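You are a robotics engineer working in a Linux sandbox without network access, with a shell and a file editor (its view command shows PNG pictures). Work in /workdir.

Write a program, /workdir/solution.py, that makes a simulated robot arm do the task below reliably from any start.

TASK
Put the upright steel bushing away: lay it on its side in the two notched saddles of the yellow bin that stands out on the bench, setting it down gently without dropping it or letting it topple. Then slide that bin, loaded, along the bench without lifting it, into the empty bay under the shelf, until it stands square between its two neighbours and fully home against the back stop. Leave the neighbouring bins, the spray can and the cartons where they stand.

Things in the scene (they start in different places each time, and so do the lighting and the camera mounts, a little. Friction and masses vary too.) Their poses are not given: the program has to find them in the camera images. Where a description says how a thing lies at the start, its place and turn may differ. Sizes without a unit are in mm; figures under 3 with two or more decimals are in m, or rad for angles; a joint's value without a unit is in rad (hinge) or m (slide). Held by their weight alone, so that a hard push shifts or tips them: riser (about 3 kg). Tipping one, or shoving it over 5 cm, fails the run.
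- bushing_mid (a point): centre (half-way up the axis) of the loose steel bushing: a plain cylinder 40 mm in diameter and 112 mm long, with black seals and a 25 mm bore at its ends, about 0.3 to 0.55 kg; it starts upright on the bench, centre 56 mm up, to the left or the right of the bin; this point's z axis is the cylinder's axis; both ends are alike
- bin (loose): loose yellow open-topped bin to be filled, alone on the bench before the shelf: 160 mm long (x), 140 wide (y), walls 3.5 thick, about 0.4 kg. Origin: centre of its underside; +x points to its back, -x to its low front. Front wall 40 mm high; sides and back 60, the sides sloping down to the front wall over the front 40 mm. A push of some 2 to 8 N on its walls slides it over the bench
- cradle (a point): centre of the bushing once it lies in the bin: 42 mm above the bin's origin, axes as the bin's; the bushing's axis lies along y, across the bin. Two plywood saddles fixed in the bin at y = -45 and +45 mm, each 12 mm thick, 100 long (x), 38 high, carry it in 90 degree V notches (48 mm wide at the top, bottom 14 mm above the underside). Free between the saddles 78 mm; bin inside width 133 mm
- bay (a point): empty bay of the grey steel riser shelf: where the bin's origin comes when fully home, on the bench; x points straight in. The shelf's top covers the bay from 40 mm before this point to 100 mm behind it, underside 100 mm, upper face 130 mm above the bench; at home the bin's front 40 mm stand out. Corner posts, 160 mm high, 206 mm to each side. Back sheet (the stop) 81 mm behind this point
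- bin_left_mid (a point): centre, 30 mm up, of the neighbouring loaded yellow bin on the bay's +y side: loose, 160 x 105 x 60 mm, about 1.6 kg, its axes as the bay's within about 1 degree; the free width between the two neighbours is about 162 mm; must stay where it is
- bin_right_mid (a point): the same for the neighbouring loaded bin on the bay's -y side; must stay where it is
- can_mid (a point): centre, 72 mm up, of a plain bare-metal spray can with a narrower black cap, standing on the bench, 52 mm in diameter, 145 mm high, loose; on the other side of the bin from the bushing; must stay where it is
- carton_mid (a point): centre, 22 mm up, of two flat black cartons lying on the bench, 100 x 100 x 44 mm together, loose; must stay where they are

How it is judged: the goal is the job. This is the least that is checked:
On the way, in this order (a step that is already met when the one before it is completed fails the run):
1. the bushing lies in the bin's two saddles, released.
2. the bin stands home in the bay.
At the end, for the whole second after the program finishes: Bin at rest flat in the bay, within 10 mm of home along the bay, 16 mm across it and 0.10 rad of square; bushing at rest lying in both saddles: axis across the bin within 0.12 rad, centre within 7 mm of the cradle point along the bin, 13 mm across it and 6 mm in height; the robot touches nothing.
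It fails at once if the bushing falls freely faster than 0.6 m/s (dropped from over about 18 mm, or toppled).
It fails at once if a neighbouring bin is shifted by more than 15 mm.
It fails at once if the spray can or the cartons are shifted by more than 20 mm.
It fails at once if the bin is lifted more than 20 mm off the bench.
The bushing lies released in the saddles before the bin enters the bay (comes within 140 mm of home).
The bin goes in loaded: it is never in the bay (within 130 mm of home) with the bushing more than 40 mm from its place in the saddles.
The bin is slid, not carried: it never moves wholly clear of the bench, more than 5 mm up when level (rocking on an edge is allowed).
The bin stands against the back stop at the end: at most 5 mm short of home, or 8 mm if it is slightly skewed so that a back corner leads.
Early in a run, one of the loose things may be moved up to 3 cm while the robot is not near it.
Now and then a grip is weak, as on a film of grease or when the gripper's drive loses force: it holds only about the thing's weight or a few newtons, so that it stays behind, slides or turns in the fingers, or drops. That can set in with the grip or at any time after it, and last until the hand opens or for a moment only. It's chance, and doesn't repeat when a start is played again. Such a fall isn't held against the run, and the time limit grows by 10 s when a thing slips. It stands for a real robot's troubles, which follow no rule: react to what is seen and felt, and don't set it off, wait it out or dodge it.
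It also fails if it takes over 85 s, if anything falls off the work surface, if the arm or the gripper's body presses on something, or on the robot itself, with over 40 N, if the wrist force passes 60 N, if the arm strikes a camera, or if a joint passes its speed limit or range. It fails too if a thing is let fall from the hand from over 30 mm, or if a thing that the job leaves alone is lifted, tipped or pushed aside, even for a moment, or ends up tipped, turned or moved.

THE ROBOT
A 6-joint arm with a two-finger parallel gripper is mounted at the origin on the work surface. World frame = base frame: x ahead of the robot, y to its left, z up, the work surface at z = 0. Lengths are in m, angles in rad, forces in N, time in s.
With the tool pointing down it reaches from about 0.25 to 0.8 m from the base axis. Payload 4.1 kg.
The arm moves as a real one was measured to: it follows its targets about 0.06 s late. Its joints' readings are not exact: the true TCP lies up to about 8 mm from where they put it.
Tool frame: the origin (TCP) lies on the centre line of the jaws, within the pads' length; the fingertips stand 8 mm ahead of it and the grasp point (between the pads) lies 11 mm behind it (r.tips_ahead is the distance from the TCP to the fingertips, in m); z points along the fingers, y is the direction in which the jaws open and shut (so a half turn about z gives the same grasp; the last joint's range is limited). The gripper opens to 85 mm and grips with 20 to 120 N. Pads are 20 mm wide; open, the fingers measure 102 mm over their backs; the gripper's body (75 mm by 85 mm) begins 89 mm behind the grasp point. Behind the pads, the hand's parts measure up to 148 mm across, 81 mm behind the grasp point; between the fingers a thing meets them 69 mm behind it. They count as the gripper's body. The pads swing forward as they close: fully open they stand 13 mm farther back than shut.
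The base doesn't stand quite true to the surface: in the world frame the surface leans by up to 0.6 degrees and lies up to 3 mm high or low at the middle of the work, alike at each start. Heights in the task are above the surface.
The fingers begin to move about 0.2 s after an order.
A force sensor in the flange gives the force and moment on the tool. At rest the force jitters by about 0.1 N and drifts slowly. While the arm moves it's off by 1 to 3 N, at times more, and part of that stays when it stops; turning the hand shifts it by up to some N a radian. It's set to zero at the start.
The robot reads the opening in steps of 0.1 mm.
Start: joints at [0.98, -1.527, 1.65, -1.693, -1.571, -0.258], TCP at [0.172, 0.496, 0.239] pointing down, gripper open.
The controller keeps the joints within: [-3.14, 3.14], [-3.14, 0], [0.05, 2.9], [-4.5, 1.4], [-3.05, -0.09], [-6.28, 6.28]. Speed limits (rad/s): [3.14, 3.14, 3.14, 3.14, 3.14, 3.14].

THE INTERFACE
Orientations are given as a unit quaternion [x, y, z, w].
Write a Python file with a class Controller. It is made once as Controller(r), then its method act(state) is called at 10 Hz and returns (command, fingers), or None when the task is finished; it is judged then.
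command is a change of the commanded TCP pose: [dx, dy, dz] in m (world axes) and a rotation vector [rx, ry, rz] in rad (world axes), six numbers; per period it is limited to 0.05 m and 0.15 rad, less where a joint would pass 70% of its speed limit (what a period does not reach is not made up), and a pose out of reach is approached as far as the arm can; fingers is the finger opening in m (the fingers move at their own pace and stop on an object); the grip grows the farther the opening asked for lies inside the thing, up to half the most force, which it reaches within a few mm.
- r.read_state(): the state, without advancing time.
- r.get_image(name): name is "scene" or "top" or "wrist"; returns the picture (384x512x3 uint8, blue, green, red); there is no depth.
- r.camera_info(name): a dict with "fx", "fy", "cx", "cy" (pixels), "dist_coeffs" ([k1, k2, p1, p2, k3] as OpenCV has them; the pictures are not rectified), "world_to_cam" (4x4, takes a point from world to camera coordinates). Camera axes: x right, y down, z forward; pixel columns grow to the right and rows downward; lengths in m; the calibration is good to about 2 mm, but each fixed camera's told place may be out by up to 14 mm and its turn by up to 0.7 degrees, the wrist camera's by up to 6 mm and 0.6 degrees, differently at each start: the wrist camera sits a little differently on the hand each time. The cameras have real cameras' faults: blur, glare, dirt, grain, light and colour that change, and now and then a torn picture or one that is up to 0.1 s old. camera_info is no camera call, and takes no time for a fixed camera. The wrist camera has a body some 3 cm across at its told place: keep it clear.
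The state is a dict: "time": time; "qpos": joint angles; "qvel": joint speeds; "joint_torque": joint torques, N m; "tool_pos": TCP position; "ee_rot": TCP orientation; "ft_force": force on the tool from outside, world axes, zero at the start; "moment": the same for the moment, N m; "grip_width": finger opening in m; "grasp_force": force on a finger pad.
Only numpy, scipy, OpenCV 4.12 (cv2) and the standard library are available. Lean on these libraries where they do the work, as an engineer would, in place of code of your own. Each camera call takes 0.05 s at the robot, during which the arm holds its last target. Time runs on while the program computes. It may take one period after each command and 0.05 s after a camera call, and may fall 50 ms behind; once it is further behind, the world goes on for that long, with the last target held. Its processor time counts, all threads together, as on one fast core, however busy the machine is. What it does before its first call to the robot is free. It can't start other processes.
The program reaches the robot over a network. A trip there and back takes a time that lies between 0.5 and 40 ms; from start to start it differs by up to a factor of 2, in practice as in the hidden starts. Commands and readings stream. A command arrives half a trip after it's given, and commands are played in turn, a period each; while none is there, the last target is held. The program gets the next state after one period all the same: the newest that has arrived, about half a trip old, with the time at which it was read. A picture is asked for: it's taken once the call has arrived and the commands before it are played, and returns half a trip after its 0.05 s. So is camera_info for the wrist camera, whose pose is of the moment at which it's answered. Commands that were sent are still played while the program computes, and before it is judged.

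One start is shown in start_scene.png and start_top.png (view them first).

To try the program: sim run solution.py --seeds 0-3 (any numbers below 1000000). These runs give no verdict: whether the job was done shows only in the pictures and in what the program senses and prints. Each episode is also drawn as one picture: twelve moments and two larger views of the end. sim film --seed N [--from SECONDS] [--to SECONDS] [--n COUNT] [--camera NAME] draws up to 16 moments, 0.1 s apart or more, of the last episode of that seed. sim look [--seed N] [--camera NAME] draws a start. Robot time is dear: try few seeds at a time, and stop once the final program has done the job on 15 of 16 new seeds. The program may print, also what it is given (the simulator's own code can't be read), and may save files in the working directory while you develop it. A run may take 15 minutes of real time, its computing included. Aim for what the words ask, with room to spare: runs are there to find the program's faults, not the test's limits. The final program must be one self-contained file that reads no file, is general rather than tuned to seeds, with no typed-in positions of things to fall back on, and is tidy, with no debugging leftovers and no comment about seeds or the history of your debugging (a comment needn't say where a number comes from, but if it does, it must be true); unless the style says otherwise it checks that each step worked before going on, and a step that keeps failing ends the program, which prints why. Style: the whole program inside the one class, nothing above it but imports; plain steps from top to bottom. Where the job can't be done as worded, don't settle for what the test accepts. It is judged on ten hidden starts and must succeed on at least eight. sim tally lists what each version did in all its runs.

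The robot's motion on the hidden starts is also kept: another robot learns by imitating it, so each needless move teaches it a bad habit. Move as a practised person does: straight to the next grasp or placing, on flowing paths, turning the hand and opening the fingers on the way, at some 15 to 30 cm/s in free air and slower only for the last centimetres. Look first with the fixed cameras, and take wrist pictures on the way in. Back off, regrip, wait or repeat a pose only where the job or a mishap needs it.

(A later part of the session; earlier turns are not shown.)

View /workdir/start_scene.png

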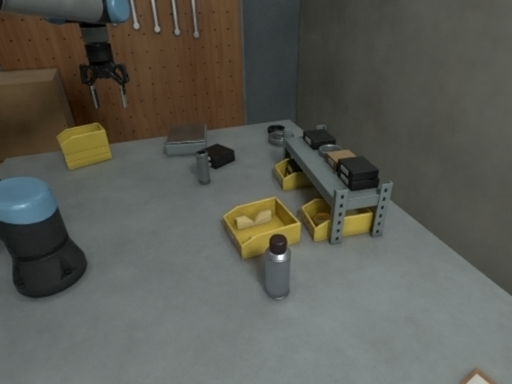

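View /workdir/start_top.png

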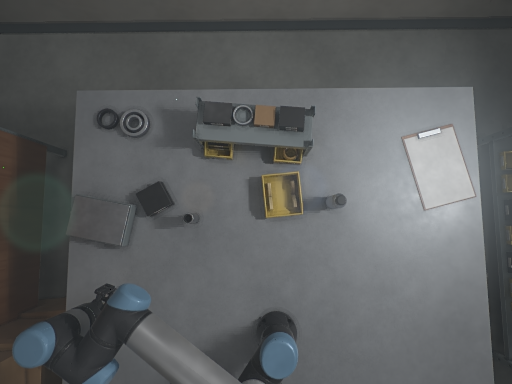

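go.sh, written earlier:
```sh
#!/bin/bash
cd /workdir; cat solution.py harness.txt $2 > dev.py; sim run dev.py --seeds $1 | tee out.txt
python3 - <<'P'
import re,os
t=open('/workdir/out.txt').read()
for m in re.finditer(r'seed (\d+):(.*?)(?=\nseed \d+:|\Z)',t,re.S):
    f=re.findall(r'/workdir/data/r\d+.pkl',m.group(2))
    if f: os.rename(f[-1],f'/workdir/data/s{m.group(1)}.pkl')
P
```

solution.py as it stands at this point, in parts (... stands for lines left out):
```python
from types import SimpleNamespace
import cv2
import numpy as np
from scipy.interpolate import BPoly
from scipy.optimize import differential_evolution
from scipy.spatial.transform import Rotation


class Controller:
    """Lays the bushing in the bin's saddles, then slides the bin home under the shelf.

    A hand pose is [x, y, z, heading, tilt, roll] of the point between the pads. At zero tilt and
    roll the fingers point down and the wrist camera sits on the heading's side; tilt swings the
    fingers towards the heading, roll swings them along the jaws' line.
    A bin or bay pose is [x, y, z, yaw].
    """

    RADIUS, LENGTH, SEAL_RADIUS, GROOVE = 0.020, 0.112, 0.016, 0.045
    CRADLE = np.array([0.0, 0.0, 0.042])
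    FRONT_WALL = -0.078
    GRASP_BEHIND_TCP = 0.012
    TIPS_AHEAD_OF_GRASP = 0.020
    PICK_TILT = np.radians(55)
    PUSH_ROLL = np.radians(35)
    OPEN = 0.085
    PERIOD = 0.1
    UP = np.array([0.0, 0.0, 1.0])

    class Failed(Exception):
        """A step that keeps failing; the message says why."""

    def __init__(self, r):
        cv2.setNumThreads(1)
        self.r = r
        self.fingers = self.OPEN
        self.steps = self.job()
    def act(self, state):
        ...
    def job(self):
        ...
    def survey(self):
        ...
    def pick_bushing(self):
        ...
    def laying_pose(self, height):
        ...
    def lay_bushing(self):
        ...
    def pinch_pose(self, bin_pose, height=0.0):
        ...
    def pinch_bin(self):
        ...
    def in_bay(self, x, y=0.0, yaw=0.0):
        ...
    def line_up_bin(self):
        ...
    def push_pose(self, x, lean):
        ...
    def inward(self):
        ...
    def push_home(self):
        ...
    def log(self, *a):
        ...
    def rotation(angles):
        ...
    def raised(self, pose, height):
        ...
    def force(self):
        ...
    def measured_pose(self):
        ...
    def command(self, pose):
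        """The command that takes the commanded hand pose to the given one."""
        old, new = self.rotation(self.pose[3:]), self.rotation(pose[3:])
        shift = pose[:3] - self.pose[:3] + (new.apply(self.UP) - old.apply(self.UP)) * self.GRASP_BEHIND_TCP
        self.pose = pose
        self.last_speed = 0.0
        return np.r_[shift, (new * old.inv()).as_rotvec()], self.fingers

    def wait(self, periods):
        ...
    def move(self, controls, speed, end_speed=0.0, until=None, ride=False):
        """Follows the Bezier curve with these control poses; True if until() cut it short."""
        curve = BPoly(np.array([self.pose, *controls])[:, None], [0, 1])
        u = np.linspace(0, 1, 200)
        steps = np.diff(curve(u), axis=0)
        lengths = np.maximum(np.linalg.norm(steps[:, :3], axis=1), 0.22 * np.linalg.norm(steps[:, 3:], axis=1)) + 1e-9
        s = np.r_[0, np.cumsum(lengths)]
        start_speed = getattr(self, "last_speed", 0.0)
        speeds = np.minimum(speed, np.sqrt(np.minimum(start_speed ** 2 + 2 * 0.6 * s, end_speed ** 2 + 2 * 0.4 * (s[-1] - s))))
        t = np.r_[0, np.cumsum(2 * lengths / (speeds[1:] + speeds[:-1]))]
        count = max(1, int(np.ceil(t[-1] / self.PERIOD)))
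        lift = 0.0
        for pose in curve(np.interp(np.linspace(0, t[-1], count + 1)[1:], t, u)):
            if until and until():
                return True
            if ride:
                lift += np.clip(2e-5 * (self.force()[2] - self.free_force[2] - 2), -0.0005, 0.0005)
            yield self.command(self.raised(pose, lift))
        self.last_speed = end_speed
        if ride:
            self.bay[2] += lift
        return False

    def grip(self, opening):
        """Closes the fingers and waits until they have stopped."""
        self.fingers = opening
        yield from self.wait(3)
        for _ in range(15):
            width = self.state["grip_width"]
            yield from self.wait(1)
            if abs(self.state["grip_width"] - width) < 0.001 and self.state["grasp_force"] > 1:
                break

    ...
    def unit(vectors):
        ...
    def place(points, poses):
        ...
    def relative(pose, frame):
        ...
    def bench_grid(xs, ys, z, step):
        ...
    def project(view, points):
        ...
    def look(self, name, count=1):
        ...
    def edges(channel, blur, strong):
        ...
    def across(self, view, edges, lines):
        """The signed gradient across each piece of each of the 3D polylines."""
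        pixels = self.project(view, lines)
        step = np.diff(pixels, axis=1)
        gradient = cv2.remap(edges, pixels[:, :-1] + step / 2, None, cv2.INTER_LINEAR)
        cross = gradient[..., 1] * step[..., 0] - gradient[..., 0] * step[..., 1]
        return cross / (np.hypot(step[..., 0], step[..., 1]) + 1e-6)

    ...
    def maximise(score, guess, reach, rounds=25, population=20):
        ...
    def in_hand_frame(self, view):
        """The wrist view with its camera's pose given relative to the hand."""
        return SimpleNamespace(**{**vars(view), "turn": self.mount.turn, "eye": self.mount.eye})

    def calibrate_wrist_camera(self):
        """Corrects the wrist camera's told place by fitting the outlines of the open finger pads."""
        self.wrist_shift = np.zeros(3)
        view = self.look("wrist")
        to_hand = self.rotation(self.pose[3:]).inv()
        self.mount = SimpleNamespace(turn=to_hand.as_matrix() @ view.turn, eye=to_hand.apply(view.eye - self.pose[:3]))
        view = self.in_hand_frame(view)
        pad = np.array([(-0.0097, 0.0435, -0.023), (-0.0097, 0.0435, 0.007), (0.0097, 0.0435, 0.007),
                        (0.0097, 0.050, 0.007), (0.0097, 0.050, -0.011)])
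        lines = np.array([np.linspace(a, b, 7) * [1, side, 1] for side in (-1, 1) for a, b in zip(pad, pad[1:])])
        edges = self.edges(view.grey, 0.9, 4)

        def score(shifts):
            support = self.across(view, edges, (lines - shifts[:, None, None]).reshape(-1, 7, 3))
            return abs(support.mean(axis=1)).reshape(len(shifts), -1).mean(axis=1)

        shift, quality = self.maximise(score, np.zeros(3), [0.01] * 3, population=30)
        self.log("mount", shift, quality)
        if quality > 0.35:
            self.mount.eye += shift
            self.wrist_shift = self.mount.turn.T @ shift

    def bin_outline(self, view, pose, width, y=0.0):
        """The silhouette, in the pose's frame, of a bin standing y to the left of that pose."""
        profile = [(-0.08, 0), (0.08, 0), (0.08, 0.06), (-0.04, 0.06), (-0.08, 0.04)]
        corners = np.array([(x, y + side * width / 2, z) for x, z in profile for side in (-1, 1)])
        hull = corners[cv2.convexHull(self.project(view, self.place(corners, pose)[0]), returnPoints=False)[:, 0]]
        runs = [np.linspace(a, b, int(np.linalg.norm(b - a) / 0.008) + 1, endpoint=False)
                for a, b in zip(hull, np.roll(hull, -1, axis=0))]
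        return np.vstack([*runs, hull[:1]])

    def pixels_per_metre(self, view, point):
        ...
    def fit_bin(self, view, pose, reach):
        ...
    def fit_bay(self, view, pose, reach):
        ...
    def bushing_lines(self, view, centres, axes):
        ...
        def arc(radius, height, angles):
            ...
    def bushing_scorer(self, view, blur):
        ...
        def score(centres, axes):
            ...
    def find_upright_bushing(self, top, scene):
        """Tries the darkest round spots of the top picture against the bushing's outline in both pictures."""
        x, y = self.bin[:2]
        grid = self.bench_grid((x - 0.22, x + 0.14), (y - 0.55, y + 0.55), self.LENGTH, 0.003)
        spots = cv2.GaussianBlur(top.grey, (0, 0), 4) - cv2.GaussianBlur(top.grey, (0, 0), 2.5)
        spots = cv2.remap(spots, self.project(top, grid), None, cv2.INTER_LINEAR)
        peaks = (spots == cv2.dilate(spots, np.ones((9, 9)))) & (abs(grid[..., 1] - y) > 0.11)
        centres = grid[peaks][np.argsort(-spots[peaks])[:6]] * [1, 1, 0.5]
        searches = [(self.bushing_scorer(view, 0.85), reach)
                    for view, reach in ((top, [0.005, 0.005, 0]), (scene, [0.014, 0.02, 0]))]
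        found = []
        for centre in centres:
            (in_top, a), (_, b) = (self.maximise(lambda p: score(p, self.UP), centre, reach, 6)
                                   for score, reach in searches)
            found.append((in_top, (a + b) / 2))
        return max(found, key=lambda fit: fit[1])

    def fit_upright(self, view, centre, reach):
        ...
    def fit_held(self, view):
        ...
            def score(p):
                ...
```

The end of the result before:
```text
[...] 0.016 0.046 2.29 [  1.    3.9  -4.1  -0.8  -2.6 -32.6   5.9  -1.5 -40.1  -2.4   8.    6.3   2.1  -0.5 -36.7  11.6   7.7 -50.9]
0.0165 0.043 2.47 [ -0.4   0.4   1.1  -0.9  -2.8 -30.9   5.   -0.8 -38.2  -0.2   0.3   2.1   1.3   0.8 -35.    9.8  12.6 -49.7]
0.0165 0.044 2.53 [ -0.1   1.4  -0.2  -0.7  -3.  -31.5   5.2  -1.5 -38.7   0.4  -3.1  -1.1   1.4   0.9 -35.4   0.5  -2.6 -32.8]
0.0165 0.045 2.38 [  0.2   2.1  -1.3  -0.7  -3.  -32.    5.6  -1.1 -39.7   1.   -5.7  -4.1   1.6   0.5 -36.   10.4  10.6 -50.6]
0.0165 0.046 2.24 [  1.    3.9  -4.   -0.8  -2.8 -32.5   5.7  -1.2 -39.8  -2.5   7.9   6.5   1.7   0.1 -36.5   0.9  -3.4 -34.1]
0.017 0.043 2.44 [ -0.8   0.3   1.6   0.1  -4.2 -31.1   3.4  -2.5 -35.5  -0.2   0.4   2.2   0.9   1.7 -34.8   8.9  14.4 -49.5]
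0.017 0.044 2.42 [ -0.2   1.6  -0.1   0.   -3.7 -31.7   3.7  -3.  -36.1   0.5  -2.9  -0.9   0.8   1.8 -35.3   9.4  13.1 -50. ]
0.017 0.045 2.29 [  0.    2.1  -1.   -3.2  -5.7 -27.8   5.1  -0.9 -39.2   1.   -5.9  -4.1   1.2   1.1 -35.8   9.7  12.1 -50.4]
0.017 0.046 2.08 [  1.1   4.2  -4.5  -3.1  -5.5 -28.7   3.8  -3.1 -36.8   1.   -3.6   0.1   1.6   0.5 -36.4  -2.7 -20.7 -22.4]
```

```bash
cd /workdir; cat > solution.py <<'E'
from types import SimpleNamespace

import cv2
import numpy as np
from scipy.interpolate import BPoly
from scipy.optimize import differential_evolution
from scipy.spatial.transform import Rotation


class Controller:
    """Lays the bushing in the bin's saddles, then slides the bin home under the shelf.

    The steps are generators that yield one command per period. Things are found by fitting their
    outlines to the edges in a picture; the fit's quality says how well they matched.

    Hand pose: [x, y, z, heading, tilt, roll] of the point between the pads. At zero tilt and roll
        the fingers point down and the wrist camera is on the heading's side. Tilt swings the
        fingers towards the heading, roll swings them along the line of the jaws.
    Bin and bay pose: [x, y, z, yaw].
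    Bushing pose: [x, y, z, heading of its axis, slope of its axis].
    Held bushing: [x, z of its centre in the hand's frame, the hand's tilt that makes it level].
    """

    RADIUS, LENGTH, SEAL_RADIUS, GROOVE = 0.020, 0.112, 0.0165, 0.044
    CRADLE_HEIGHT = 0.042
    FRONT_WALL = -0.078
    BEFORE_BAY = -0.178
    GRASP_BEHIND_TCP, TIPS_AHEAD_OF_GRASP = 0.012, 0.020
    PICK_TILT, PUSH_ROLL = np.radians(55), np.radians(35)
    OPEN, RELEASE, PINCH_READY, PUSH_OPENING = 0.085, 0.062, 0.030, 0.026
    PERIOD = 0.1
    UP = np.array([0.0, 0.0, 1.0])

    class Failed(Exception):
        """A step that keeps failing; the message says why."""

    def __init__(self, r):
        cv2.setNumThreads(1)
        self.r = r
        self.random = np.random.default_rng(0)
        self.fingers = self.OPEN
        self.speed = 0.0
        self.steps = self.job()

    def act(self, state):
        self.state = state
        try:
            return next(self.steps, None)
        except self.Failed as reason:
            print("Stopped:", reason)
            return None

    # ------------------------------------------------------------------ the job

    def job(self):
        self.survey()

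        for _ in range(5):
            if (yield from self.pick_bushing()) and (yield from self.lay_bushing()):
                break
        else:
            raise self.Failed("the bushing could not be laid in the saddles")

        for _ in range(4):
            if (yield from self.pinch_bin()) and (yield from self.line_up_bin()) and (yield from self.enter_bay()):
                break
            yield from self.let_go_of_bin()
        else:
            raise self.Failed("the bin could not be steered into the bay")

        for force in (5, 7, 9):
            if (yield from self.push_home(force)):
                break
        else:
            raise self.Failed("the bin does not go home")
        print("Done: the bushing lies in the saddles and the bin is home.")

    def survey(self):
        """Calibrates the wrist camera and finds the bin, the bay and the bushing with the fixed cameras."""
        self.pose = self.measured_pose()
        self.calibrate_wrist_camera()
        for _ in range(3):
            top, scene = self.look("top", 2), self.look("scene", 2)
            grid = self.bench_grid((0.3, 0.9), (-0.35, 0.35), 0.04, 0.004)
            yellow = cv2.blur(cv2.remap(top.yellow, self.project(top, grid), None, cv2.INTER_LINEAR), (38, 34))
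            x, y, _ = grid.reshape(-1, 3)[yellow.argmax()]
            self.bin, bin_quality = self.fit_bin(top, [x, y, 0, 0], [0.03, 0.03, 0, 0.5])
            self.bay, bay_quality = self.fit_bay(top, [x + 0.22, y, 0, 0], [0.08, 0.26, 0, 0.2])
            self.top_offset = np.zeros(4)
            self.scene_offset = self.bin - self.fit_bin(scene, self.bin, [0.04, 0.06, 0, 0.05])[0]
            scene.eye += self.scene_offset[:3]
            self.bushing, bushing_quality = self.find_upright_bushing(top, scene)
            self.free_spot = self.bushing[:2].copy()
            self.log("survey", self.bin, bin_quality, self.bay, bay_quality, self.bushing, bushing_quality)
            if min(bin_quality, bay_quality) > 0.2 and bushing_quality > 0.3:
                return
        raise self.Failed("the fixed cameras do not show the bin, the bay and the bushing clearly")

    # ------------------------------------------------------------------ the bushing

    def pick_bushing(self):
        """Grips the bushing about its middle and lifts it clear."""
        upright = abs(self.bushing[4]) > 1.2
        self.fingers = self.OPEN if upright else self.RELEASE
        before = self.grasp_pose(0.10)
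        above = self.grasp_pose(0.15)
        above[2] = max(self.pose[2], before[2])
        yield from self.move([above, before], 0.3)
        yield from self.settle()
        reach = [0.055, 0.055, 0.008, 0, 0] if upright else [0.03, 0.03, 0.008, 0.3, 0.08]
        pose, quality = self.best_look("wrist", lambda view: self.fit_bushing(view, self.bushing, reach), 0.22)
        self.log("bushing", pose, quality)
        if quality < 0.22:
            yield from self.search_for_bushing()
            return False
        self.bushing = pose

        free = self.force()
        blocked = yield from self.move([self.grasp_pose(back) for back in (0.07, 0.04, 0)], 0.15 if upright else 0.06,
                                       until=lambda: np.linalg.norm(self.force() - free) > 12)
        if not blocked:
            yield from self.grip(0.028)
        if blocked or not self.holding():
            yield from self.release_and_back_off()
            yield from self.search_for_bushing()
            return False

        x, _, z = self.rotation(self.pose).inv().apply(self.bushing[:3] - self.pose[:3])
        held = [x, z, self.pose[4] - (np.pi / 2 if upright else self.slope_along(self.pose[3]))]
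        self.held, self.held_quality = self.fit_held(self.look("wrist"), held, [0.008, 0.008, 0])
        self.log("held", self.held, self.held_quality)
        if upright:
            self.free_spot = self.pose[:2].copy()
        yield from self.move([self.raised(self.pose, 0.028)], 0.12, end_speed=0.12)
        if self.holding() and not self.has_slipped(self.look("wrist")):
            return True
        yield from self.put_bushing_down()
        return False

    def grasp_pose(self, back):
        """The hand's pose for gripping the bushing, drawn back along the fingers.

        An upright bushing is taken with the hand tilted away from the bin, so that a quarter
        turn lays it level with the hand leaning over the place where it stood.
        """
        x, y, z, heading, slope = self.bushing
        if abs(slope) > 1.2:
            heading = np.clip(np.arctan2(y, x) + 0.8 * np.sign(y - self.bin[1]), -1.5, 1.5)
            pose = np.array([x, y, z, heading, self.PICK_TILT, 0])
        else:
            heading = self.nearest_heading(heading)
            pose = np.array([x, y, z, heading, np.clip(self.slope_along(heading), -0.6, 0.6), 0])
            back += 0.007
        return self.drawn_back(pose, back)

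    def slope_along(self, heading):
        return self.bushing[4] * np.sign(np.cos(heading - self.bushing[3]))

    def holding(self):
        return 0.033 < self.state["grip_width"] < 0.045

    def has_slipped(self, view):
        """Whether the bushing has moved in the fingers; if so, its new place in them is measured."""
        held, quality = self.fit_held(view, self.held, [0.008, 0.008, 0])
        self.log("slip?", held, quality)
        if np.linalg.norm(held[:2] - self.held[:2]) < 0.004 and quality > 0.55 * self.held_quality:
            return False
        moved, moved_quality = self.fit_held(view, [0, 0, self.held[2]], [0.05, 0.04, np.pi / 2], samples=8000)
        self.log("slip??", moved, moved_quality)
        if moved_quality < quality + 0.05:
            moved = held
        moved[2] = (moved[2] + np.pi / 2) % np.pi - np.pi / 2
        slipped = np.linalg.norm((moved - self.held) * [1, 1, 0.05]) > 0.007
        self.held = moved
        return slipped

    def carrying_pose(self, centre, heading, tilt):
        """The hand's pose that brings the held bushing's centre to this point."""
        pose = np.r_[centre, heading, tilt, 0]
        pose[:3] -= self.rotation(pose).apply([self.held[0], 0, self.held[1]])
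        return pose

    def laying_pose(self, height):
        centre = self.bin[:3] + (self.CRADLE_HEIGHT + height) * self.UP
        return self.carrying_pose(centre, self.nearest_heading(self.bin[3] + np.pi / 2), self.held[2])

    def fits_saddles(self):
        """Whether the bushing is held so that the fingers pass between the saddles and the hand clears the wall."""
        x, z, tilt = self.held
        return abs(x * np.cos(tilt) + z * np.sin(tilt)) < 0.018 and abs(tilt) < 0.95

    def lay_bushing(self):
        """Turns the bushing level on the way to the bin, lowers it until it rests and lets go."""
        path = [self.raised(self.pose, 0.06), self.laying_pose(0.11), self.laying_pose(0.06)]
        yield from self.move(path, 0.25, until=lambda: not self.holding())
        yield from self.settle()
        if self.holding():
            reach = [0.055, 0.055, 0.012, 0.3]
            self.bin = self.must_see("wrist", lambda view: self.fit_bin(view, self.bin, reach), 0.15, "the bin")
            self.has_slipped(self.view)
        if not (self.holding() and self.fits_saddles()):
            yield from self.put_bushing_down()
            return False

        yield from self.lower(self.laying_pose)
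        self.log("touch", self.pose - self.laying_pose(0))
        self.fingers = self.RELEASE
        yield from self.wait(4)
        path = [self.raised(self.pose, 0.08), self.pinch_pose(0.085), self.pinch_pose(0.06)]
        yield from self.move(path, 0.22, fingers=(0.4, self.PINCH_READY))
        yield from self.settle()
        self.locate_bin_and_bay(0.02)
        if self.in_saddles(self.view) or self.in_saddles(self.look("wrist")):
            return True
        yield from self.search_for_bushing()
        return self.near_cradle(self.bushing)

    def lower(self, pose_at):
        """Lowers the hand through pose_at(height) until the bushing bears on what is under it."""
        free = self.force()

        def resting():
            return self.force()[2] - free[2] > 6 or not self.holding()

        gap = max(self.pose[2] - pose_at(0)[2], 0.016)
        if not (yield from self.move([pose_at(0.65 * gap), pose_at(0.010)], 0.1, end_speed=0.018, until=resting)):
            yield from self.move([pose_at(-0.010)], 0.018, until=resting)

    def near_cradle(self, pose):
        x, y, z, heading = self.relative(pose[:4], self.bin)
        return (abs(x) < 0.006 and abs(y) < 0.013 and abs(z - self.CRADLE_HEIGHT) < 0.008
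                and abs(np.cos(heading)) < 0.1 and abs(pose[4]) < 0.12)

    def in_saddles(self, view):
        cradle = np.r_[self.bin[:3] + self.CRADLE_HEIGHT * self.UP, self.bin[3] + np.pi / 2, 0]
        pose, quality = self.fit_bushing(view, cradle, [0.012, 0.018, 0.005, 0.15, 0.03])
        self.log("saddles", self.relative(pose[:4], self.bin), pose[4], quality)
        return quality > 0.2 and self.near_cradle(pose)

    def put_bushing_down(self):
        """After a slip: sets the bushing on the bench for a fresh grip, or looks for it if it fell."""
        if self.holding():
            tilt, heading = self.held[2], self.pose[3]
            upright = abs(tilt) > 0.55
            if upright:
                tilt -= np.sign(tilt) * np.pi / 2
            centre = np.r_[self.free_spot, self.bin[2] + (self.LENGTH / 2 if upright else self.RADIUS)]

            def pose_at(height):
                return self.carrying_pose(centre + height * self.UP, heading, tilt)

            if np.linalg.norm(self.pose[:2] - self.free_spot) > 0.04:
                path = [self.raised(self.pose, 0.06), pose_at(0.12), pose_at(0.03)]
                yield from self.move(path, 0.25, until=lambda: not self.holding())
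                yield from self.settle()
            yield from self.lower(pose_at)
            if self.holding():
                self.bushing = np.r_[centre, heading, np.pi / 2 if upright else 0]
                yield from self.release_and_back_off()
                return
        yield from self.search_for_bushing()

    def release_and_back_off(self):
        self.fingers = self.RELEASE
        yield from self.wait(4)
        yield from self.move([self.drawn_back(self.pose, 0.09)], 0.2)

    def search_for_bushing(self):
        """Rises for an overview and finds the bushing however it lies, on the bench or in the bin."""
        over = np.r_[self.pose[:2], 0.22, self.nearest_heading(np.pi / 2), 0, 0]
        over[0] = np.clip(over[0], 0.35, self.bay[0] - 0.16)
        yield from self.move([self.raised(self.pose, 0.06), over], 0.25, fingers=(0.4, self.OPEN))
        for _ in range(3):
            yield from self.wait(5)
            self.bushing, quality = self.find_fallen_bushing()
            self.log("search", self.bushing, quality)
            if quality > 0.2:
                return
        raise self.Failed("the bushing is lost from sight")

    # ------------------------------------------------------------------ the bin

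    def locate_bin_and_bay(self, reach):
        """Finds the bin with the wrist camera, and the bay from the bin with the top camera."""
        turn = 6 * reach
        guess = self.bin - self.top_offset
        in_top = self.must_see("top", lambda view: self.fit_bin(view, guess * [1, 1, 0, 1], [reach + 0.015, reach + 0.015, 0, turn]),
                               0.12, "the bin")
        bay, quality = self.fit_bay(self.view, self.bay - self.top_offset, [0.01, 0.01, 0, 0.03])
        if quality < 0.2:
            bay = self.bay - self.top_offset
        self.bin = self.must_see("wrist", lambda view: self.fit_bin(view, self.bin, [reach, reach, 0.006, turn]), 0.12, "the bin")
        self.top_offset = (self.bin - in_top) * [1, 1, 1, 0]
        self.bay = bay + self.top_offset
        self.log("located", self.relative(self.bin, self.bay), self.top_offset, self.bin[3] - in_top[3], quality)

    def pinch_pose(self, height):
        point = self.place([[self.FRONT_WALL, 0, 0.038 + height]], self.bin)[0, 0]
        return np.r_[point, self.nearest_heading(self.bin[3] + np.pi / 2), 0, 0]

    def pinch_bin(self):
        """Grips the middle of the bin's low front wall."""
        free = self.force()
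        if (yield from self.move([self.pinch_pose(0.03), self.pinch_pose(0)], 0.1, fingers=(0.95, 0.0),
                                 until=lambda: self.force()[2] - free[2] > 10)):
            return False
        self.free_force = free
        yield from self.grip(0.0, ordered=1)
        return 0.0004 < self.state["grip_width"] < 0.008

    def dragging_pose(self, x, y=0.0, yaw=0.0):
        """The hand's pose that brings the pinched bin to this pose in the bay's frame."""
        target = np.r_[self.place([[x, y, 0]], self.bay)[0, 0], self.bay[3] + yaw]
        grip = self.relative(self.pose[:4], self.bin)
        return np.r_[self.place([grip[:3]], target)[0, 0, :2], self.pose[2], target[3] + grip[3], 0, 0]

    def drag(self, stations, **options):
        """Slides the pinched bin along the bench; False if it met something."""
        def jammed():
            return np.linalg.norm((self.force() - self.free_force)[:2]) > 18

        grip = self.relative(self.bin, self.pose[:4])
        path = [self.dragging_pose(*station) for station in stations]
        stopped = yield from self.move(path, 0.12, until=jammed, follow_bench=True, **options)
        self.bin = np.r_[self.place([grip[:3]], self.pose[:4])[0, 0], self.pose[3] + grip[3]]
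        return not stopped

    def line_up_bin(self):
        """Slides the bin square in front of the bay, keeping its back clear of the neighbours."""
        x, y, _, yaw = self.relative(self.bin, self.bay)
        clear = min(x, self.BEFORE_BAY - 0.07 * abs(yaw))
        if not (yield from self.drag([(clear, y, yaw / 2), (clear,), (self.BEFORE_BAY,)])):
            return False
        yield from self.settle()
        expected = self.bin
        self.locate_bin_and_bay(0.03)
        slip = self.relative(self.bin, expected)
        _, y, _, yaw = self.relative(self.bin, self.bay)
        self.log("slip", slip)
        return abs(slip[1]) < 0.008 and abs(slip[3]) < 0.06 and abs(y) < 0.012 and abs(yaw) < 0.07

    def enter_bay(self):
        """Slides the bin half way in and loosens the pinch: upright, the hand would not clear the shelf."""
        stations = [(self.BEFORE_BAY + 0.004,), (self.BEFORE_BAY + 0.012,), (-0.10,)]
        return (yield from self.drag(stations, end_speed=0.07, fingers=(0.85, self.PUSH_OPENING)))

    def let_go_of_bin(self):
        self.fingers = self.PINCH_READY
        yield from self.wait(4)
        yield from self.move([self.raised(self.pose, 0.06)], 0.15)
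        yield from self.settle()
        self.locate_bin_and_bay(0.09)

    def pushing_pose(self, x, lean):
        """The hand's pose with the outer fingertip on the front wall of a bin at x in the bay's frame."""
        heading = self.nearest_heading(self.bay[3] + np.pi / 2)
        side = np.sign(np.sin(heading - self.bay[3]))
        pose = np.r_[self.place([[x - 0.08, 0, 0.018]], self.bay)[0, 0], heading, 0, -side * lean]
        pose[:3] -= self.rotation(pose).apply([0, -side * self.PUSH_OPENING / 2, self.TIPS_AHEAD_OF_GRASP])
        return pose

    def push_home(self, force):
        """Leans the hand back, pushes the bin until the stop resists with this force, and withdraws."""
        inward = np.array([np.cos(self.bay[3]), np.sin(self.bay[3]), 0])

        def resists(since, limit):
            return lambda: (since - self.force()) @ inward > limit

        x = self.relative(self.bin, self.bay)[0]
        if self.pose[5] == 0:
            path = [self.pushing_pose(x + 0.012, 0), self.pushing_pose(x + 0.04, self.PUSH_ROLL),
                    self.pushing_pose(-0.011, self.PUSH_ROLL)]
        else:
            path = [self.pushing_pose(x - 0.015, self.PUSH_ROLL), self.pushing_pose(x - 0.004, self.PUSH_ROLL)]
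        stopped = yield from self.move(path, 0.15, end_speed=0.014, until=resists(self.free_force, 16))
        if not stopped:
            stopped = yield from self.move([self.pushing_pose(0.014, self.PUSH_ROLL)], 0.014,
                                           until=resists(self.force(), force))
        self.log("home", stopped, self.pose - self.pushing_pose(0, self.PUSH_ROLL))
        yield from self.move([self.drawn_back(self.pose, 0.07)], 0.15)

        bay = self.bay - self.top_offset
        in_top = self.must_see("top", lambda view: self.fit_front(view, bay, [0.04, 0.012, 0, 0.1], [(0.14, 0)]), 0.1, "the bin")
        self.bin = in_top + self.top_offset
        x, y, _, yaw = self.relative(self.bin, self.bay)
        self.log("end", np.array([x, y, yaw]))
        return stopped and x > -0.007 and abs(yaw) < 0.08

    def log(self, *a):
        pass

    # ------------------------------------------------------------------ moving

    def force(self):
        return np.asarray(self.state["ft_force"])

    def measured_pose(self):
        turn = Rotation.from_quat(self.state["ee_rot"])
        heading, pitch, roll = (turn * Rotation.from_rotvec([np.pi, 0, 0])).as_euler("ZYX")
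        return np.r_[self.state["tool_pos"] - turn.apply(self.UP) * self.GRASP_BEHIND_TCP, heading, -pitch, roll]

    def command(self, pose):
        """The command that takes the commanded hand pose to the given one."""
        old, new = self.rotation(self.pose), self.rotation(pose)
        shift = pose[:3] - self.pose[:3] + (new.apply(self.UP) - old.apply(self.UP)) * self.GRASP_BEHIND_TCP
        self.pose = pose
        self.speed = 0.0
        return np.r_[shift, (new * old.inv()).as_rotvec()], self.fingers

    def wait(self, periods):
        for _ in range(periods):
            yield self.command(self.pose)

    def settle(self):
        """Lets the arm come to rest for a picture, and takes note if it fell short of its commands."""
        yield from self.wait(2)
        short = (self.measured_pose() - self.pose + np.pi) % (2 * np.pi) - np.pi
        if np.linalg.norm(short[:3]) > 0.004 or np.linalg.norm(short[3:]) > 0.015:
            self.log("resync", short)
            yield from self.wait(2)
            self.pose = self.pose + (self.measured_pose() - self.pose + np.pi) % (2 * np.pi) - np.pi

    def move(self, controls, speed, end_speed=0.0, until=None, fingers=None, follow_bench=False):
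        """Follows the Bezier curve with these control poses; True if until() cut it short.

        fingers is (share of the time, opening to order then). With follow_bench the height
        gives way so that the hand bears only lightly on the bench.
        """
        curve = BPoly(np.array([self.pose, *controls])[:, None], [0, 1])
        u = np.linspace(0, 1, 200)
        steps = np.diff(curve(u), axis=0)
        lengths = np.maximum(np.linalg.norm(steps[:, :3], axis=1), 0.24 * np.linalg.norm(steps[:, 3:], axis=1)) + 1e-9
        s = np.r_[0, np.cumsum(lengths)]
        speeds = np.minimum(speed, np.sqrt(np.minimum(self.speed ** 2 + 1.2 * s, end_speed ** 2 + 0.8 * (s[-1] - s))))
        t = np.r_[0, np.cumsum(2 * lengths / (speeds[1:] + speeds[:-1]))]
        lift = 0.0
        for share in np.linspace(0, 1, max(1, round(t[-1] / self.PERIOD)) + 1)[1:]:
            if until and until():
                return True
            if fingers and share >= fingers[0]:
                self.fingers = fingers[1]
            if follow_bench:
                lift += np.clip(4e-5 * (self.force()[2] - self.free_force[2] - 1.5), -0.0001, 0.0005)
            yield self.command(self.raised(curve(np.interp(share * t[-1], t, u)), lift))
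        self.speed = end_speed
        return False

    def grip(self, opening, ordered=0):
        """Closes the fingers and waits until they have stopped."""
        self.fingers = opening
        yield from self.wait(4 - ordered)
        for _ in range(12):
            width = self.state["grip_width"]
            yield from self.wait(1)
            if self.state["grasp_force"] > 30 or abs(self.state["grip_width"] - width) < 0.0005:
                break

    # ------------------------------------------------------------------ geometry

    @staticmethod
    def rotation(pose):
        return Rotation.from_euler("ZYX", [pose[3], -pose[4], np.pi + pose[5]])

    def raised(self, pose, height):
        return pose + np.r_[height * self.UP, 0, 0, 0]

    def drawn_back(self, pose, distance):
        return pose - np.r_[distance * self.rotation(pose).apply(self.UP), 0, 0, 0]

    def nearest_heading(self, heading):
        """The heading or its opposite, whichever the hand reaches with less turning."""
        return heading + np.pi * np.round((self.pose[3] - heading) / np.pi)

    @staticmethod
    def place(points, frames):
        """World positions of points given in a frame [x, y, z, yaw], for each of the frames."""
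        frames = np.atleast_2d(frames)
        cos, sin = np.cos(frames[:, 3:4]), np.sin(frames[:, 3:4])
        x, y, z = np.transpose(points)
        return frames[:, None, :3] + np.stack([cos * x - sin * y, sin * x + cos * y, z + 0 * cos], axis=-1)

    @staticmethod
    def relative(pose, frame):
        return np.r_[Rotation.from_euler("z", -frame[3]).apply(pose[:3] - frame[:3]), pose[3] - frame[3]]

    @staticmethod
    def bench_grid(xs, ys, z, step):
        return np.stack(np.meshgrid(np.arange(*xs, step), np.arange(*ys, step), [z], indexing="ij"), axis=-1)[:, :, 0]

    @staticmethod
    def project(view, points):
        rays = (points - view.eye) @ (view.turn @ view.K.T)
        return (rays[..., :2] / np.maximum(rays[..., 2:], 1e-3)).astype(np.float32)

    # ------------------------------------------------------------------ pictures

    def look(self, name, count=1):
        """An undistorted picture (the mean of count), as log brightness and yellowness, with its camera's pose."""
        picture = np.mean([self.r.get_image(name) for _ in range(count)], axis=0, dtype=np.float32)
        info = self.r.camera_info(name)
        K = np.array([[info["fx"], 0, info["cx"]], [0, info["fy"], info["cy"]], [0, 0, 1]])
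        picture = cv2.undistort(picture, K, np.asarray(info["dist_coeffs"]))
        pose = np.linalg.inv(info["world_to_cam"])
        self.view = SimpleNamespace(K=K, turn=pose[:3, :3], eye=pose[:3, 3],
                                    grey=40 * np.log(picture @ np.float32([1, 1, 1]) / 3 + 20),
                                    yellow=picture @ np.float32([-1, 0.5, 0.5]))
        if name == "wrist":
            self.view.eye += self.view.turn @ self.wrist_shift
        return self.view

    def best_look(self, name, fit, least):
        """Fits a picture, and up to two more while the quality stays under least."""
        for _ in range(3):
            pose, quality = fit(self.look(name))
            if quality >= least:
                break
        return pose, quality

    def must_see(self, name, fit, least, what):
        pose, quality = self.best_look(name, fit, least)
        self.log("  see", name, pose, quality)
        if quality < least:
            raise self.Failed(f"the {name} camera does not show {what} where it should be")
        return pose

    @staticmethod
    def edges(channel, blur, strong):
        """The channel's gradient, compressed so that a step of height `strong` counts one half."""
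        smooth = cv2.GaussianBlur(channel, (0, 0), blur)
        gx, gy = (cv2.Sobel(smooth, cv2.CV_32F, *order, scale=0.31 * blur) for order in ((1, 0), (0, 1)))
        size = cv2.magnitude(gx, gy) + strong
        return cv2.merge([gx / size, gy / size])

    def across(self, view, edges, lines):
        """The signed gradient across each piece of each of the 3D polylines."""
        pixels = self.project(view, lines)
        step = np.diff(pixels, axis=1)
        gradient = cv2.remap(edges, pixels[:, :-1] + step / 2, None, cv2.INTER_LINEAR)
        cross = gradient[..., 1] * step[..., 0] - gradient[..., 0] * step[..., 1]
        return cross / (np.hypot(step[..., 0], step[..., 1]) + 1e-6)

    def maximise(self, score, guess, reach, samples=200, rounds=18):
        """The best parameters within reach of the guess, and their score. score takes many at once."""
        guess, reach = np.asarray(guess, float), np.asarray(reach, float)
        tries = np.vstack([0 * guess, self.random.uniform(-reach, reach, (samples, len(guess)))])
        fit = differential_evolution(lambda steps: -score(guess + steps.T), np.c_[-reach, reach],
                                     init=tries[np.argsort(-score(guess + tries))[:50]], maxiter=rounds, tol=0,
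                                     polish=False, vectorized=True, updating="deferred", rng=self.random)
        return guess + fit.x, -fit.fun

    def in_hand_frame(self, view):
        """The wrist view with its camera's pose given relative to the hand."""
        return SimpleNamespace(**{**vars(view), **self.mount})

    def calibrate_wrist_camera(self):
        """Corrects the wrist camera's told place by fitting the outlines of the open finger pads."""
        self.wrist_shift = np.zeros(3)
        to_hand = self.rotation(self.pose).inv()
        pad = np.array([(-0.0097, 0.0435, -0.023), (-0.0097, 0.0435, 0.007), (0.0097, 0.0435, 0.007),
                        (0.0097, 0.050, 0.007), (0.0097, 0.050, -0.011)])
        lines = np.array([np.linspace(a, b, 7) * [1, side, 1] for side in (-1, 1) for a, b in zip(pad, pad[1:])])

        def fit(view):
            self.mount = {"turn": to_hand.as_matrix() @ view.turn, "eye": to_hand.apply(view.eye - self.pose[:3])}
            view, edges = self.in_hand_frame(view), self.edges(view.grey, 0.9, 4)

            def score(shifts):
                support = self.across(view, edges, (lines - shifts[:, None, None]).reshape(-1, 7, 3))
                return abs(support.mean(axis=1)).reshape(len(shifts), -1).mean(axis=1)

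            return self.maximise(score, np.zeros(3), [0.011, 0.009, 0.008], samples=2000)

        shift, quality = self.best_look("wrist", fit, 0.35)
        self.log("mount", shift, quality)
        if quality >= 0.35:
            self.mount["eye"] += shift
            self.wrist_shift = self.mount["turn"].T @ shift

    # ------------------------------------------------------------------ finding the bins

    def bin_outline(self, view, pose, width, y=0.0):
        """The silhouette, in the pose's frame, of a bin standing y to the left of that pose."""
        profile = [(-0.08, 0), (0.08, 0), (0.08, 0.06), (-0.04, 0.06), (-0.08, 0.04)]
        corners = np.array([(x, y + side * width / 2, z) for x, z in profile for side in (-1, 1)])
        hull = corners[cv2.convexHull(self.project(view, self.place(corners, pose)[0]), returnPoints=False)[:, 0]]
        runs = [np.linspace(a, b, int(np.linalg.norm(b - a) / 0.008) + 1, endpoint=False)
                for a, b in zip(hull, np.roll(hull, -1, axis=0))]
        return np.vstack([*runs, hull[:1]])

    def fit_front(self, view, pose, reach, bins, depth=0.055):
        """Fits the yellow outlines of bins, each (width, y), as far as this depth from their fronts."""
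        coarse = 0.008 * view.K[0, 0] / np.linalg.norm(pose[:3] - view.eye)
        for blur, samples in ((coarse, 1500), (1.0, 200)):
            edges = self.edges(view.yellow, blur, 40)
            outlines = [self.bin_outline(view, pose, *one) for one in bins]
            lines = [(line, np.maximum(line[1:, 0], line[:-1, 0]) < depth - 0.08) for line in outlines]

            def score(poses):
                return np.hstack([self.across(view, edges, self.place(line, poses))[:, seen]
                                  for line, seen in lines]).mean(axis=1)

            pose, quality = self.maximise(score, pose, reach, samples)
            reach = np.minimum(reach, [0.007, 0.007, 0.006, 0.05])
        return pose, quality

    def fit_bin(self, view, pose, reach):
        return self.fit_front(view, pose, reach, [(0.14, 0)], depth=0.2)

    def fit_bay(self, view, pose, reach):
        """The bay lies midway between the neighbouring bins, whose fronts stand out from under the shelf."""
        return self.fit_front(view, pose, reach, [(0.105, -0.1345), (0.105, 0.1345)])

    # ------------------------------------------------------------------ finding the bushing

    def bushing_lines(self, view, poses):
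        """The two flanks, the far and near rims, the near end's seal and the grooves, as the camera sees them."""
        centres, heading, slope = poses[:, :3], poses[:, 3], poses[:, 4]
        axes = np.c_[np.cos(slope) * np.cos(heading), np.cos(slope) * np.sin(heading), np.sin(slope)]
        sight = view.eye - centres
        axes *= np.where(np.sum(axes * sight, axis=1, keepdims=True) < 0, -1, 1)
        side = np.cross(axes, sight)
        side /= np.linalg.norm(side, axis=1, keepdims=True)
        front = np.cross(side, axes)
        graze = np.arcsin(np.minimum(self.RADIUS / np.sum(sight * front, axis=1, keepdims=True), 1))

        def arc(radius, height, angles):
            return ((centres + height * axes)[:, None] + radius * np.cos(angles)[..., None] * side[:, None]
                    + radius * np.sin(angles)[..., None] * front[:, None])

        end, half = self.LENGTH / 2, np.linspace(0, np.pi, 9)
        run = np.linspace(-end, end, 13)[:, None] * axes[:, None]
        return [arc(self.RADIUS, 0, graze) + run, arc(self.RADIUS, 0, np.pi - graze) - run,
                arc(self.RADIUS, 0.001 - end, half), arc(self.RADIUS, end - 0.001, half + np.pi),
                arc(self.SEAL_RADIUS, end, np.linspace(0, 2 * np.pi, 17)),
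                np.hstack([arc(self.RADIUS, height, 0.7 * half + 0.15 * np.pi) for height in (-self.GROOVE, self.GROOVE)])]

    def bushing_scorer(self, view, blur):
        """A function that tells how well each of many bushing poses matches the picture."""
        edges = self.edges(view.grey, blur, 8)
        valleys = cv2.GaussianBlur(view.grey, (0, 0), 2 * blur) - cv2.GaussianBlur(view.grey, (0, 0), 0.8 * blur)
        valleys /= abs(valleys) + 2

        def score(poses):
            *lines, grooves = self.bushing_lines(view, poses)
            left, right, far, near, seal = (self.across(view, edges, line).mean(axis=1) for line in lines)
            dark = cv2.remap(valleys, self.project(view, grooves), None, cv2.INTER_LINEAR).mean(axis=1)
            return (abs(left) + abs(right) + abs(far) / 2 + abs(near) / 2 - 2 * seal + 2 * dark) / 6

        return score

    def fit_bushing(self, view, pose, reach):
        for blur, samples in ((2.5, 2000), (1.0, 300)):
            pose, quality = self.maximise(self.bushing_scorer(view, blur), pose, reach, samples, rounds=12)
            reach = np.minimum(reach, [0.006, 0.006, 0.006, 0.08, 0.08])
        return pose, quality

    def fit_held(self, view, held, reach, samples=150):
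        match = self.bushing_scorer(self.in_hand_frame(view), 1.3)
        return self.maximise(lambda p: match(np.c_[p[:, 0], 0 * p[:, 0], p[:, 1], 0 * p[:, 0], p[:, 2]]),
                             held, reach, samples, rounds=8 if reach[2] == 0 else 30)

    def find_upright_bushing(self, top, scene):
        """Tries the darkest round spots of the top picture against the bushing's outline in both pictures."""
        x, y = self.bin[:2]
        grid = self.bench_grid((x - 0.22, x + 0.14), (y - 0.55, y + 0.55), self.LENGTH, 0.003)
        spots = cv2.GaussianBlur(top.grey, (0, 0), 4) - cv2.GaussianBlur(top.grey, (0, 0), 2.5)
        spots = cv2.remap(spots, self.project(top, grid), None, cv2.INTER_LINEAR)
        peaks = (spots == cv2.dilate(spots, np.ones((9, 9)))) & (abs(grid[..., 1] - y) > 0.11)
        in_top, in_scene = self.bushing_scorer(top, 0.85), self.bushing_scorer(scene, 0.85)
        found = []
        for x, y, _ in grid[peaks][np.argsort(-spots[peaks])[:6]]:
            pose = [x, y, self.LENGTH / 2, 0, np.pi / 2]
            pose, top_quality = self.maximise(in_top, pose, [0.005, 0.005, 0, 0, 0], 100, rounds=3)
            _, scene_quality = self.maximise(in_scene, pose, [0.014, 0.02, 0, 0, 0], 300, rounds=3)
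            found.append((pose, (top_quality + scene_quality) / 2))
        return max(found, key=lambda fit: fit[1])

    def find_fallen_bushing(self):
        self.look("top", 2), self.look("scene", 2), self.look("wrist", 2)
        raise self.Failed("no search yet")
E
./go.sh 0-7 | grep -v "^    /work"
```

```text
seed 0: ran (18.8 s, 0.48 s of it while the program computed)
  peaks (forces smoothed over 0.04 s; joint_speed as a share of its limit): {'wrist_N': 19.03, 'joint_speed': 0.44}
  printed:
    0.0 mount [ 0.005  -0.0014  0.0002] 0.6
    0.0 survey [ 0.5254 -0.0542  0.     -0.1671] 0.59 [ 0.7465  0.0675  0.     -0.1058] 0.55 [0.5733 0.3056 0.056  0.     1.5708] 0.51
    3.1 bushing [0.565  0.3032 0.0593 0.     1.5708] 0.53
    4.7 held [ 0.0014 -0.0024 -0.6109] 0.38
    5.0 slip? [ 0.0014 -0.0024 -0.6109] 0.4
    7.3   see wrist [ 0.5217 -0.0569  0.0072 -0.1802] 0.41
    7.3 slip? [ 0.0025 -0.004  -0.6109] 0.36
    8.7 touch [ 0.    -0.    -0.003  0.     0.     0.   ]
    10.6   see top [ 0.5267 -0.0536  0.     -0.1954] 0.38
    10.6   see wrist [ 0.5227 -0.0628  0.0043 -0.1705] 0.32
    10.6 located [-0.2058 -0.1435  0.     -0.0647] [-0.004  -0.0092  0.0043  0.    ] 0.02 0.55
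    10.6 saddles [-0.0026  0.0067  0.046   1.5989] 0.06 0.45
    13.8   see top [ 0.5725  0.0803  0.     -0.0812] 0.25
    13.8   see wrist [ 0.5706  0.0738 -0.0017 -0.1144] 0.12
    13.8 located [-0.1747 -0.0054  0.     -0.0099] [-0.0019 -0.0065 -0.0017 -0.    ] -0.03 0.54
    13.8 slip [ 0.0054 -0.0026 -0.0063 -0.0086]
    16.6 home True [-0.004   0.0004  0.      0.      0.      0.    ]
    17.4   see top [ 0.7493  0.0672  0.     -0.0925] 0.47
    17.4 end [0.0025 0.0001 0.0119]
    Done: the bushing lies in the saddles and the bin is home.
seed 1: ran (21.22 s, 0.59 s of it while the program computed)
  peaks (forces smoothed over 0.04 s; joint_speed as a share of its limit): {'wrist_N': 41.88, 'joint_speed': 0.66}
  printed:
    0.0 mount [ 0.0045  0.0044 -0.0001] 0.76
    0.0 survey [ 0.499   0.0525  0.     -0.0248] 0.62 [0.688  0.0831 0.     0.0895] 0.59 [ 0.5517 -0.2622  0.056   0.      1.5708] 0.55
    4.0 bushing [ 0.557  -0.3074  0.0598  0.      1.5708] 0.43
    5.9 held [ 0.0003 -0.0029 -0.6109] 0.41
    6.3 slip? [-0.0075 -0.01   -0.6109] 0.21
    6.3 slip?? [-0.0195  0.0087 -0.5599] 0.41
    9.8 bushing [ 0.5559 -0.3074  0.0601 -1.3043  1.5708] 0.44
    11.5 held [ 0.0007 -0.002  -0.6109] 0.43
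    11.9 slip? [ 0.0006 -0.0017 -0.6109] 0.44
    14.2   see wrist [ 0.5137  0.0291  0.0058 -0.0292] 0.31
    14.2 slip? [ 0.0002 -0.0003 -0.6109] 0.35
    15.7 touch [ 0.     0.    -0.003  0.     0.     0.   ]
    17.6   see top [ 0.5017  0.0523  0.     -0.0252] 0.49
    17.6   see wrist [ 0.5164  0.0309  0.0087 -0.0473] 0.4
    17.6 located [-0.1883 -0.0137  0.     -0.1397] [ 0.0146 -0.0214  0.0087 -0.    ] -0.02 0.57
    17.6 saddles [-0.0083 -0.0028  0.0485  1.6034] -0.03 0.27
    17.6 saddles [ 0.0082 -0.0033  0.047   1.4704] -0.05 0.29
    Stopped: no search yet
seed 2: ran (19.22 s, 0.49 s of it while the program computed)
  peaks (forces smoothed over 0.04 s; joint_speed as a share of its limit): {'wrist_N': 26.19, 'joint_speed': 0.67}
  printed:
    0.0 mount [ 0.0069 -0.0008 -0.0025] 0.44
    0.0 survey [0.5248 0.0226 0.     0.0552] 0.59 [ 0.7355  0.0742  0.     -0.0863] 0.55 [ 0.5575 -0.2583  0.056   0.      1.5708] 0.58
    4.0 bushing [ 0.5453 -0.2606  0.0643  0.      1.5708] 0.37
    5.7 held [-0.0002  0.0023 -0.6109] 0.39
    6.0 slip? [-0.0005  0.0029 -0.6109] 0.38
    8.3   see wrist [0.5244 0.0414 0.0061 0.0584] 0.27
    8.3 slip? [-0.0006  0.0043 -0.6109] 0.41
    9.7 touch [ 0.      0.     -0.0011  0.      0.      0.    ]
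    11.6   see top [0.5354 0.0497 0.     0.072 ] 0.36
    11.6   see wrist [0.5264 0.0436 0.008  0.0357] 0.38
    11.6 located [-0.1973 -0.0417  0.      0.122 ] [-0.009  -0.0061  0.008  -0.    ] -0.04 0.54
    11.6 saddles [-0.0006 -0.0021  0.0411  1.5699] -0.04 0.31
    14.1   see top [ 0.5595  0.0897  0.     -0.0934] 0.41
    14.1   see wrist [ 0.5508  0.0822  0.0089 -0.0902] 0.18
    14.1 located [-0.1767  0.      0.     -0.0023] [-0.0087 -0.0075  0.0089  0.    ] 0.0 0.54
    14.1 slip [ 0.0017 -0.0011  0.0006 -0.0039]
    17.1 home True [-0.0026  0.0002  0.      0.      0.      0.    ]
    17.9   see top [ 0.7391  0.0738  0.     -0.066 ] 0.51
    17.9 end [0.0036 0.     0.0219]
    Done: the bushing lies in the saddles and the bin is home.
seed 3: ran (17.57 s, 0.54 s of it while the program computed)
  peaks (forces smoothed over 0.04 s; joint_speed as a share of its limit): {'wrist_N': 24.2, 'joint_speed': 0.61}
  printed:
    0.0 mount [0.0015 0.0007 0.0016] 0.59
    0.0 survey [0.514  0.0012 0.     0.23  ] 0.59 [ 0.7049 -0.0478  0.      0.0178] 0.48 [0.3848 0.3273 0.056  0.     1.5708] 0.54
    2.7 bushing [0.3892 0.335  0.0591 0.     1.5708] 0.67
    4.4 held [ 0.0018 -0.0015 -0.6109] 0.59
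    4.8 slip? [ 0.0021 -0.0017 -0.6109] 0.59
    7.0   see wrist [0.5159 0.0094 0.0074 0.2124] 0.4
    7.0 slip? [ 0.0021 -0.0019 -0.6109] 0.43
    8.5 touch [ 0.     0.    -0.003  0.     0.     0.   ]
    10.4   see top [0.5169 0.0012 0.     0.2334] 0.41
    10.4   see wrist [0.5206 0.0058 0.004  0.2194] 0.33
    10.4 located [-0.1873  0.0524  0.      0.2008] [ 0.0037  0.0046  0.004  -0.    ] -0.01 0.47
    10.4 saddles [-0.0107  0.0037  0.048   1.5481] 0.05 0.35
    10.4 saddles [-0.0049  0.0028  0.0462  1.5886] 0.05 0.39
    12.8   see top [ 0.5306 -0.0505  0.      0.0504] 0.41
    12.8   see wrist [ 0.538  -0.0441 -0.0046  0.0248] 0.16
    12.8 located [-0.1747  0.0006  0.      0.005 ] [ 0.0074  0.0064 -0.0046 -0.    ] -0.03 0.48
    12.8 slip [ 0.0072  0.0022 -0.0084  0.0062]
    15.4 home True [-0.0054 -0.0001  0.      0.      0.      0.    ]
    16.2   see top [ 0.7095 -0.0481  0.      0.0221] 0.51
    16.2 end [ 0.0043 -0.0006  0.0023]
    Done: the bushing lies in the saddles and the bin is home.
seed 4: ran (19.5 s, 0.62 s of it while the program computed)
  peaks (forces smoothed over 0.04 s; joint_speed as a share of its limit): {'wrist_N': 18.56, 'joint_speed': 0.69}
  printed:
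    0.0 mount [ 0.0002  0.0003 -0.005 ] 0.73
    0.0 survey [ 0.5023  0.0374  0.     -0.076 ] 0.61 [ 0.7348  0.0438  0.     -0.0983] 0.59 [ 0.4999 -0.3129  0.056   0.      1.5708] 0.58
    4.1 bushing [ 0.5149 -0.3246  0.0589  0.      1.5708] 0.57
    5.9 held [ 0.0005 -0.0017 -0.6109] 0.53
    6.3 slip? [ 0.0005 -0.0015 -0.6109] 0.53
    8.6   see wrist [ 0.5153  0.0302  0.0054 -0.0673] 0.4
    8.6 slip? [ 0.0001  0.0004 -0.6109] 0.51
    9.9 touch [ 0.      0.     -0.0011  0.      0.      0.    ]
    11.8   see top [ 0.5032  0.037   0.     -0.0892] 0.47
    11.8   see wrist [ 0.5172  0.0312  0.0078 -0.0796] 0.43
    11.8 located [-0.2311 -0.0285  0.      0.0143] [ 0.014  -0.0058  0.0078  0.    ] 0.01 0.55
    11.8 saddles [ 0.0007 -0.0011  0.0414  1.5574] -0.04 0.38
    14.3   see top [ 0.5596  0.0606  0.     -0.102 ] 0.44
    14.3   see wrist [ 0.5736  0.0549  0.0088 -0.0866] 0.28
    14.3 located [-0.1771 -0.0008  0.      0.0145] [ 0.014  -0.0057  0.0088  0.    ] 0.02 0.52
    14.3 slip [0.0008 0.0004 0.0004 0.0073]
    17.3 home True [-0.0012  0.0001  0.      0.      0.      0.    ]
    18.1   see top [ 0.7397  0.0414  0.     -0.1112] 0.43
    18.1 end [ 0.0041 -0.0018 -0.0101]
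    Done: the bushing lies in the saddles and the bin is home.
seed 5: ran (18.72 s, 0.58 s of it while the program computed)
  peaks (forces smoothed over 0.04 s; joint_speed as a share of its limit): {'wrist_N': 15.54, 'joint_speed': 0.51}
  printed:
    0.0 mount [-0.0021 -0.0012 -0.0046] 0.58
    0.0 survey [0.5103 0.057  0.     0.1598] 0.62 [ 0.7171 -0.0842  0.     -0.0563] 0.6 [0.4517 0.2216 0.056  0.     1.5708] 0.57
    3.0 bushing [0.4723 0.2059 0.0598 0.     1.5708] 0.62
    4.7 held [ 0.0005  0.0011 -0.6109] 0.48
    5.1 slip? [ 0.0011  0.0001 -0.6109] 0.52
    7.4   see wrist [0.5158 0.0574 0.008  0.1523] 0.37
    7.4 slip? [ 0.0012 -0.0001 -0.6109] 0.47
    8.8 touch [ 0.     0.    -0.003  0.     0.     0.   ]
    10.7   see top [0.5119 0.0568 0.     0.1521] 0.51
    10.7   see wrist [0.5198 0.053  0.0064 0.157 ] 0.32
    10.7 located [-0.2131  0.1292  0.      0.2136] [ 0.0079 -0.0039  0.0064  0.    ] 0.0 0.6
    10.7 saddles [-0.0038  0.0055  0.046   1.5829] 0.06 0.41
    13.7   see top [ 0.5419 -0.0723  0.     -0.0568] 0.44
    13.7   see wrist [ 0.5528 -0.0771 -0.0002 -0.0636] 0.16
    13.7 located [-0.176  0.002  0.    -0.006] [ 0.0109 -0.0048 -0.0002 -0.    ] -0.01 0.6
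    13.7 slip [ 0.0052  0.0012 -0.0059 -0.007 ]
    16.6 home True [-0.004   0.0002  0.      0.      0.      0.    ]
    17.4   see top [ 0.7209 -0.0854  0.     -0.0679] 0.5
    17.4 end [ 0.0035 -0.0007 -0.0103]
    Done: the bushing lies in the saddles and the bin is home.
seed 6: ran (18.78 s, 0.49 s of it while the program computed)
  peaks (forces smoothed over 0.04 s; joint_speed as a share of its limit): {'wrist_N': 21.78, 'joint_speed': 0.57}
  printed:
    0.0 mount [ 0.0021 -0.0015  0.0034] 0.74
    0.0 survey [0.5011 0.0527 0.     0.1474] 0.6 [ 0.7209 -0.143   0.     -0.0318] 0.55 [0.418  0.278  0.056  0.     1.5708] 0.53
    2.8 bushing [0.4266 0.2821 0.0585 0.     1.5708] 0.57
    4.5 held [ 0.0016 -0.0011 -0.6109] 0.43
    4.8 slip? [ 0.0015 -0.001  -0.6109] 0.43
    7.1   see wrist [0.509  0.0567 0.0076 0.1303] 0.31
    7.1 slip? [ 0.0016 -0.0005 -0.6109] 0.48
    8.5 touch [ 0.     0.    -0.003  0.     0.     0.   ]
    10.4   see top [0.5036 0.0529 0.     0.1335] 0.43
    10.4   see wrist [0.5125 0.0523 0.0054 0.1328] 0.28
    10.4 located [-0.2241  0.1891  0.      0.1661] [ 0.0089 -0.0006  0.0054 -0.    ] -0.0 0.5
    10.4 saddles [-0.0017  0.0041  0.0434  1.6129] 0.04 0.41
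    14.0   see top [ 0.5486 -0.1381  0.     -0.0155] 0.41
    14.0   see wrist [ 0.5578 -0.1355 -0.0066 -0.0296] 0.15
    14.0 located [-0.1737 -0.0001  0.      0.003 ] [ 0.0092  0.0026 -0.0066 -0.    ] -0.01 0.49
    14.0 slip [ 0.0053  0.003  -0.011   0.0038]
    16.6 home True [-0.0054  0.0002  0.      0.      0.      0.    ]
    17.4   see top [ 0.7262 -0.1395  0.      0.0019] 0.43
    17.4 end [0.0039 0.0042 0.0345]
    Done: the bushing lies in the saddles and the bin is home.
seed 7: ran (18.11 s, 0.57 s of it while the program computed)
  peaks (forces smoothed over 0.04 s; joint_speed as a share of its limit): {'wrist_N': 28.57, 'joint_speed': 0.48}
  printed:
    0.0 mount [0.0021 0.0022 0.0012] 0.68
    0.0 survey [ 0.5107 -0.0094  0.      0.0252] 0.62 [ 0.7265 -0.0166  0.     -0.0481] 0.51 [0.5617 0.2408 0.056  0.     1.5708] 0.57
    3.2 bushing [0.5702 0.2418 0.0592 0.     1.5708] 0.6
    4.9 held [ 0.0015 -0.0007 -0.6109] 0.48
    5.3 slip? [ 0.001  -0.0001 -0.6109] 0.49
    7.6   see wrist [ 0.5364 -0.0002  0.0075  0.0221] 0.33
    7.6 slip? [ 0.0019 -0.001  -0.6109] 0.38
    9.2 touch [ 0.      0.     -0.0048  0.      0.      0.    ]
    11.1   see top [ 0.5345 -0.0025  0.      0.0406] 0.36
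    11.1   see wrist [ 0.5406 -0.0039  0.0049  0.0388] 0.34
    11.1 located [-0.1927  0.005   0.      0.0862] [ 0.006  -0.0013  0.0049 -0.    ] -0.0 0.5
    11.1 saddles [-0.0038  0.0041  0.0446  1.5833] 0.05 0.36
    13.3   see top [ 0.5523 -0.0074  0.     -0.013 ] 0.41
    13.3   see wrist [ 0.5606 -0.0076 -0.0055 -0.0416] 0.18
    13.3 located [-0.1746  0.0012  0.      0.0056] [ 0.0083 -0.0002 -0.0055 -0.    ] -0.03 0.5
    13.3 slip [ 0.0055  0.0023 -0.0104  0.0058]
    15.9 home True [-0.0054  0.0003  0.      0.      0.      0.    ]
    16.7   see top [ 0.7306 -0.0168  0.     -0.0717] 0.4
    16.7 end [ 0.004   0.0002 -0.0245]
    Done: the bushing lies in the saddles and the bin is home.
seed 0 drawn, picture: /workdir/pics/film_33_0.png
seed 1 drawn, picture: /workdir/pics/film_33_1.png
seed 2 drawn, picture: /workdir/pics/film_33_2.png
seed 3 drawn, picture: /workdir/pics/film_33_3.png
seed 4 drawn, picture: /workdir/pics/film_33_4.png
seed 5 drawn, picture: /workdir/pics/film_33_5.png
seed 6 drawn, picture: /workdir/pics/film_33_6.png
seed 7 drawn, picture: /workdir/pics/film_33_7.png
8 run
```

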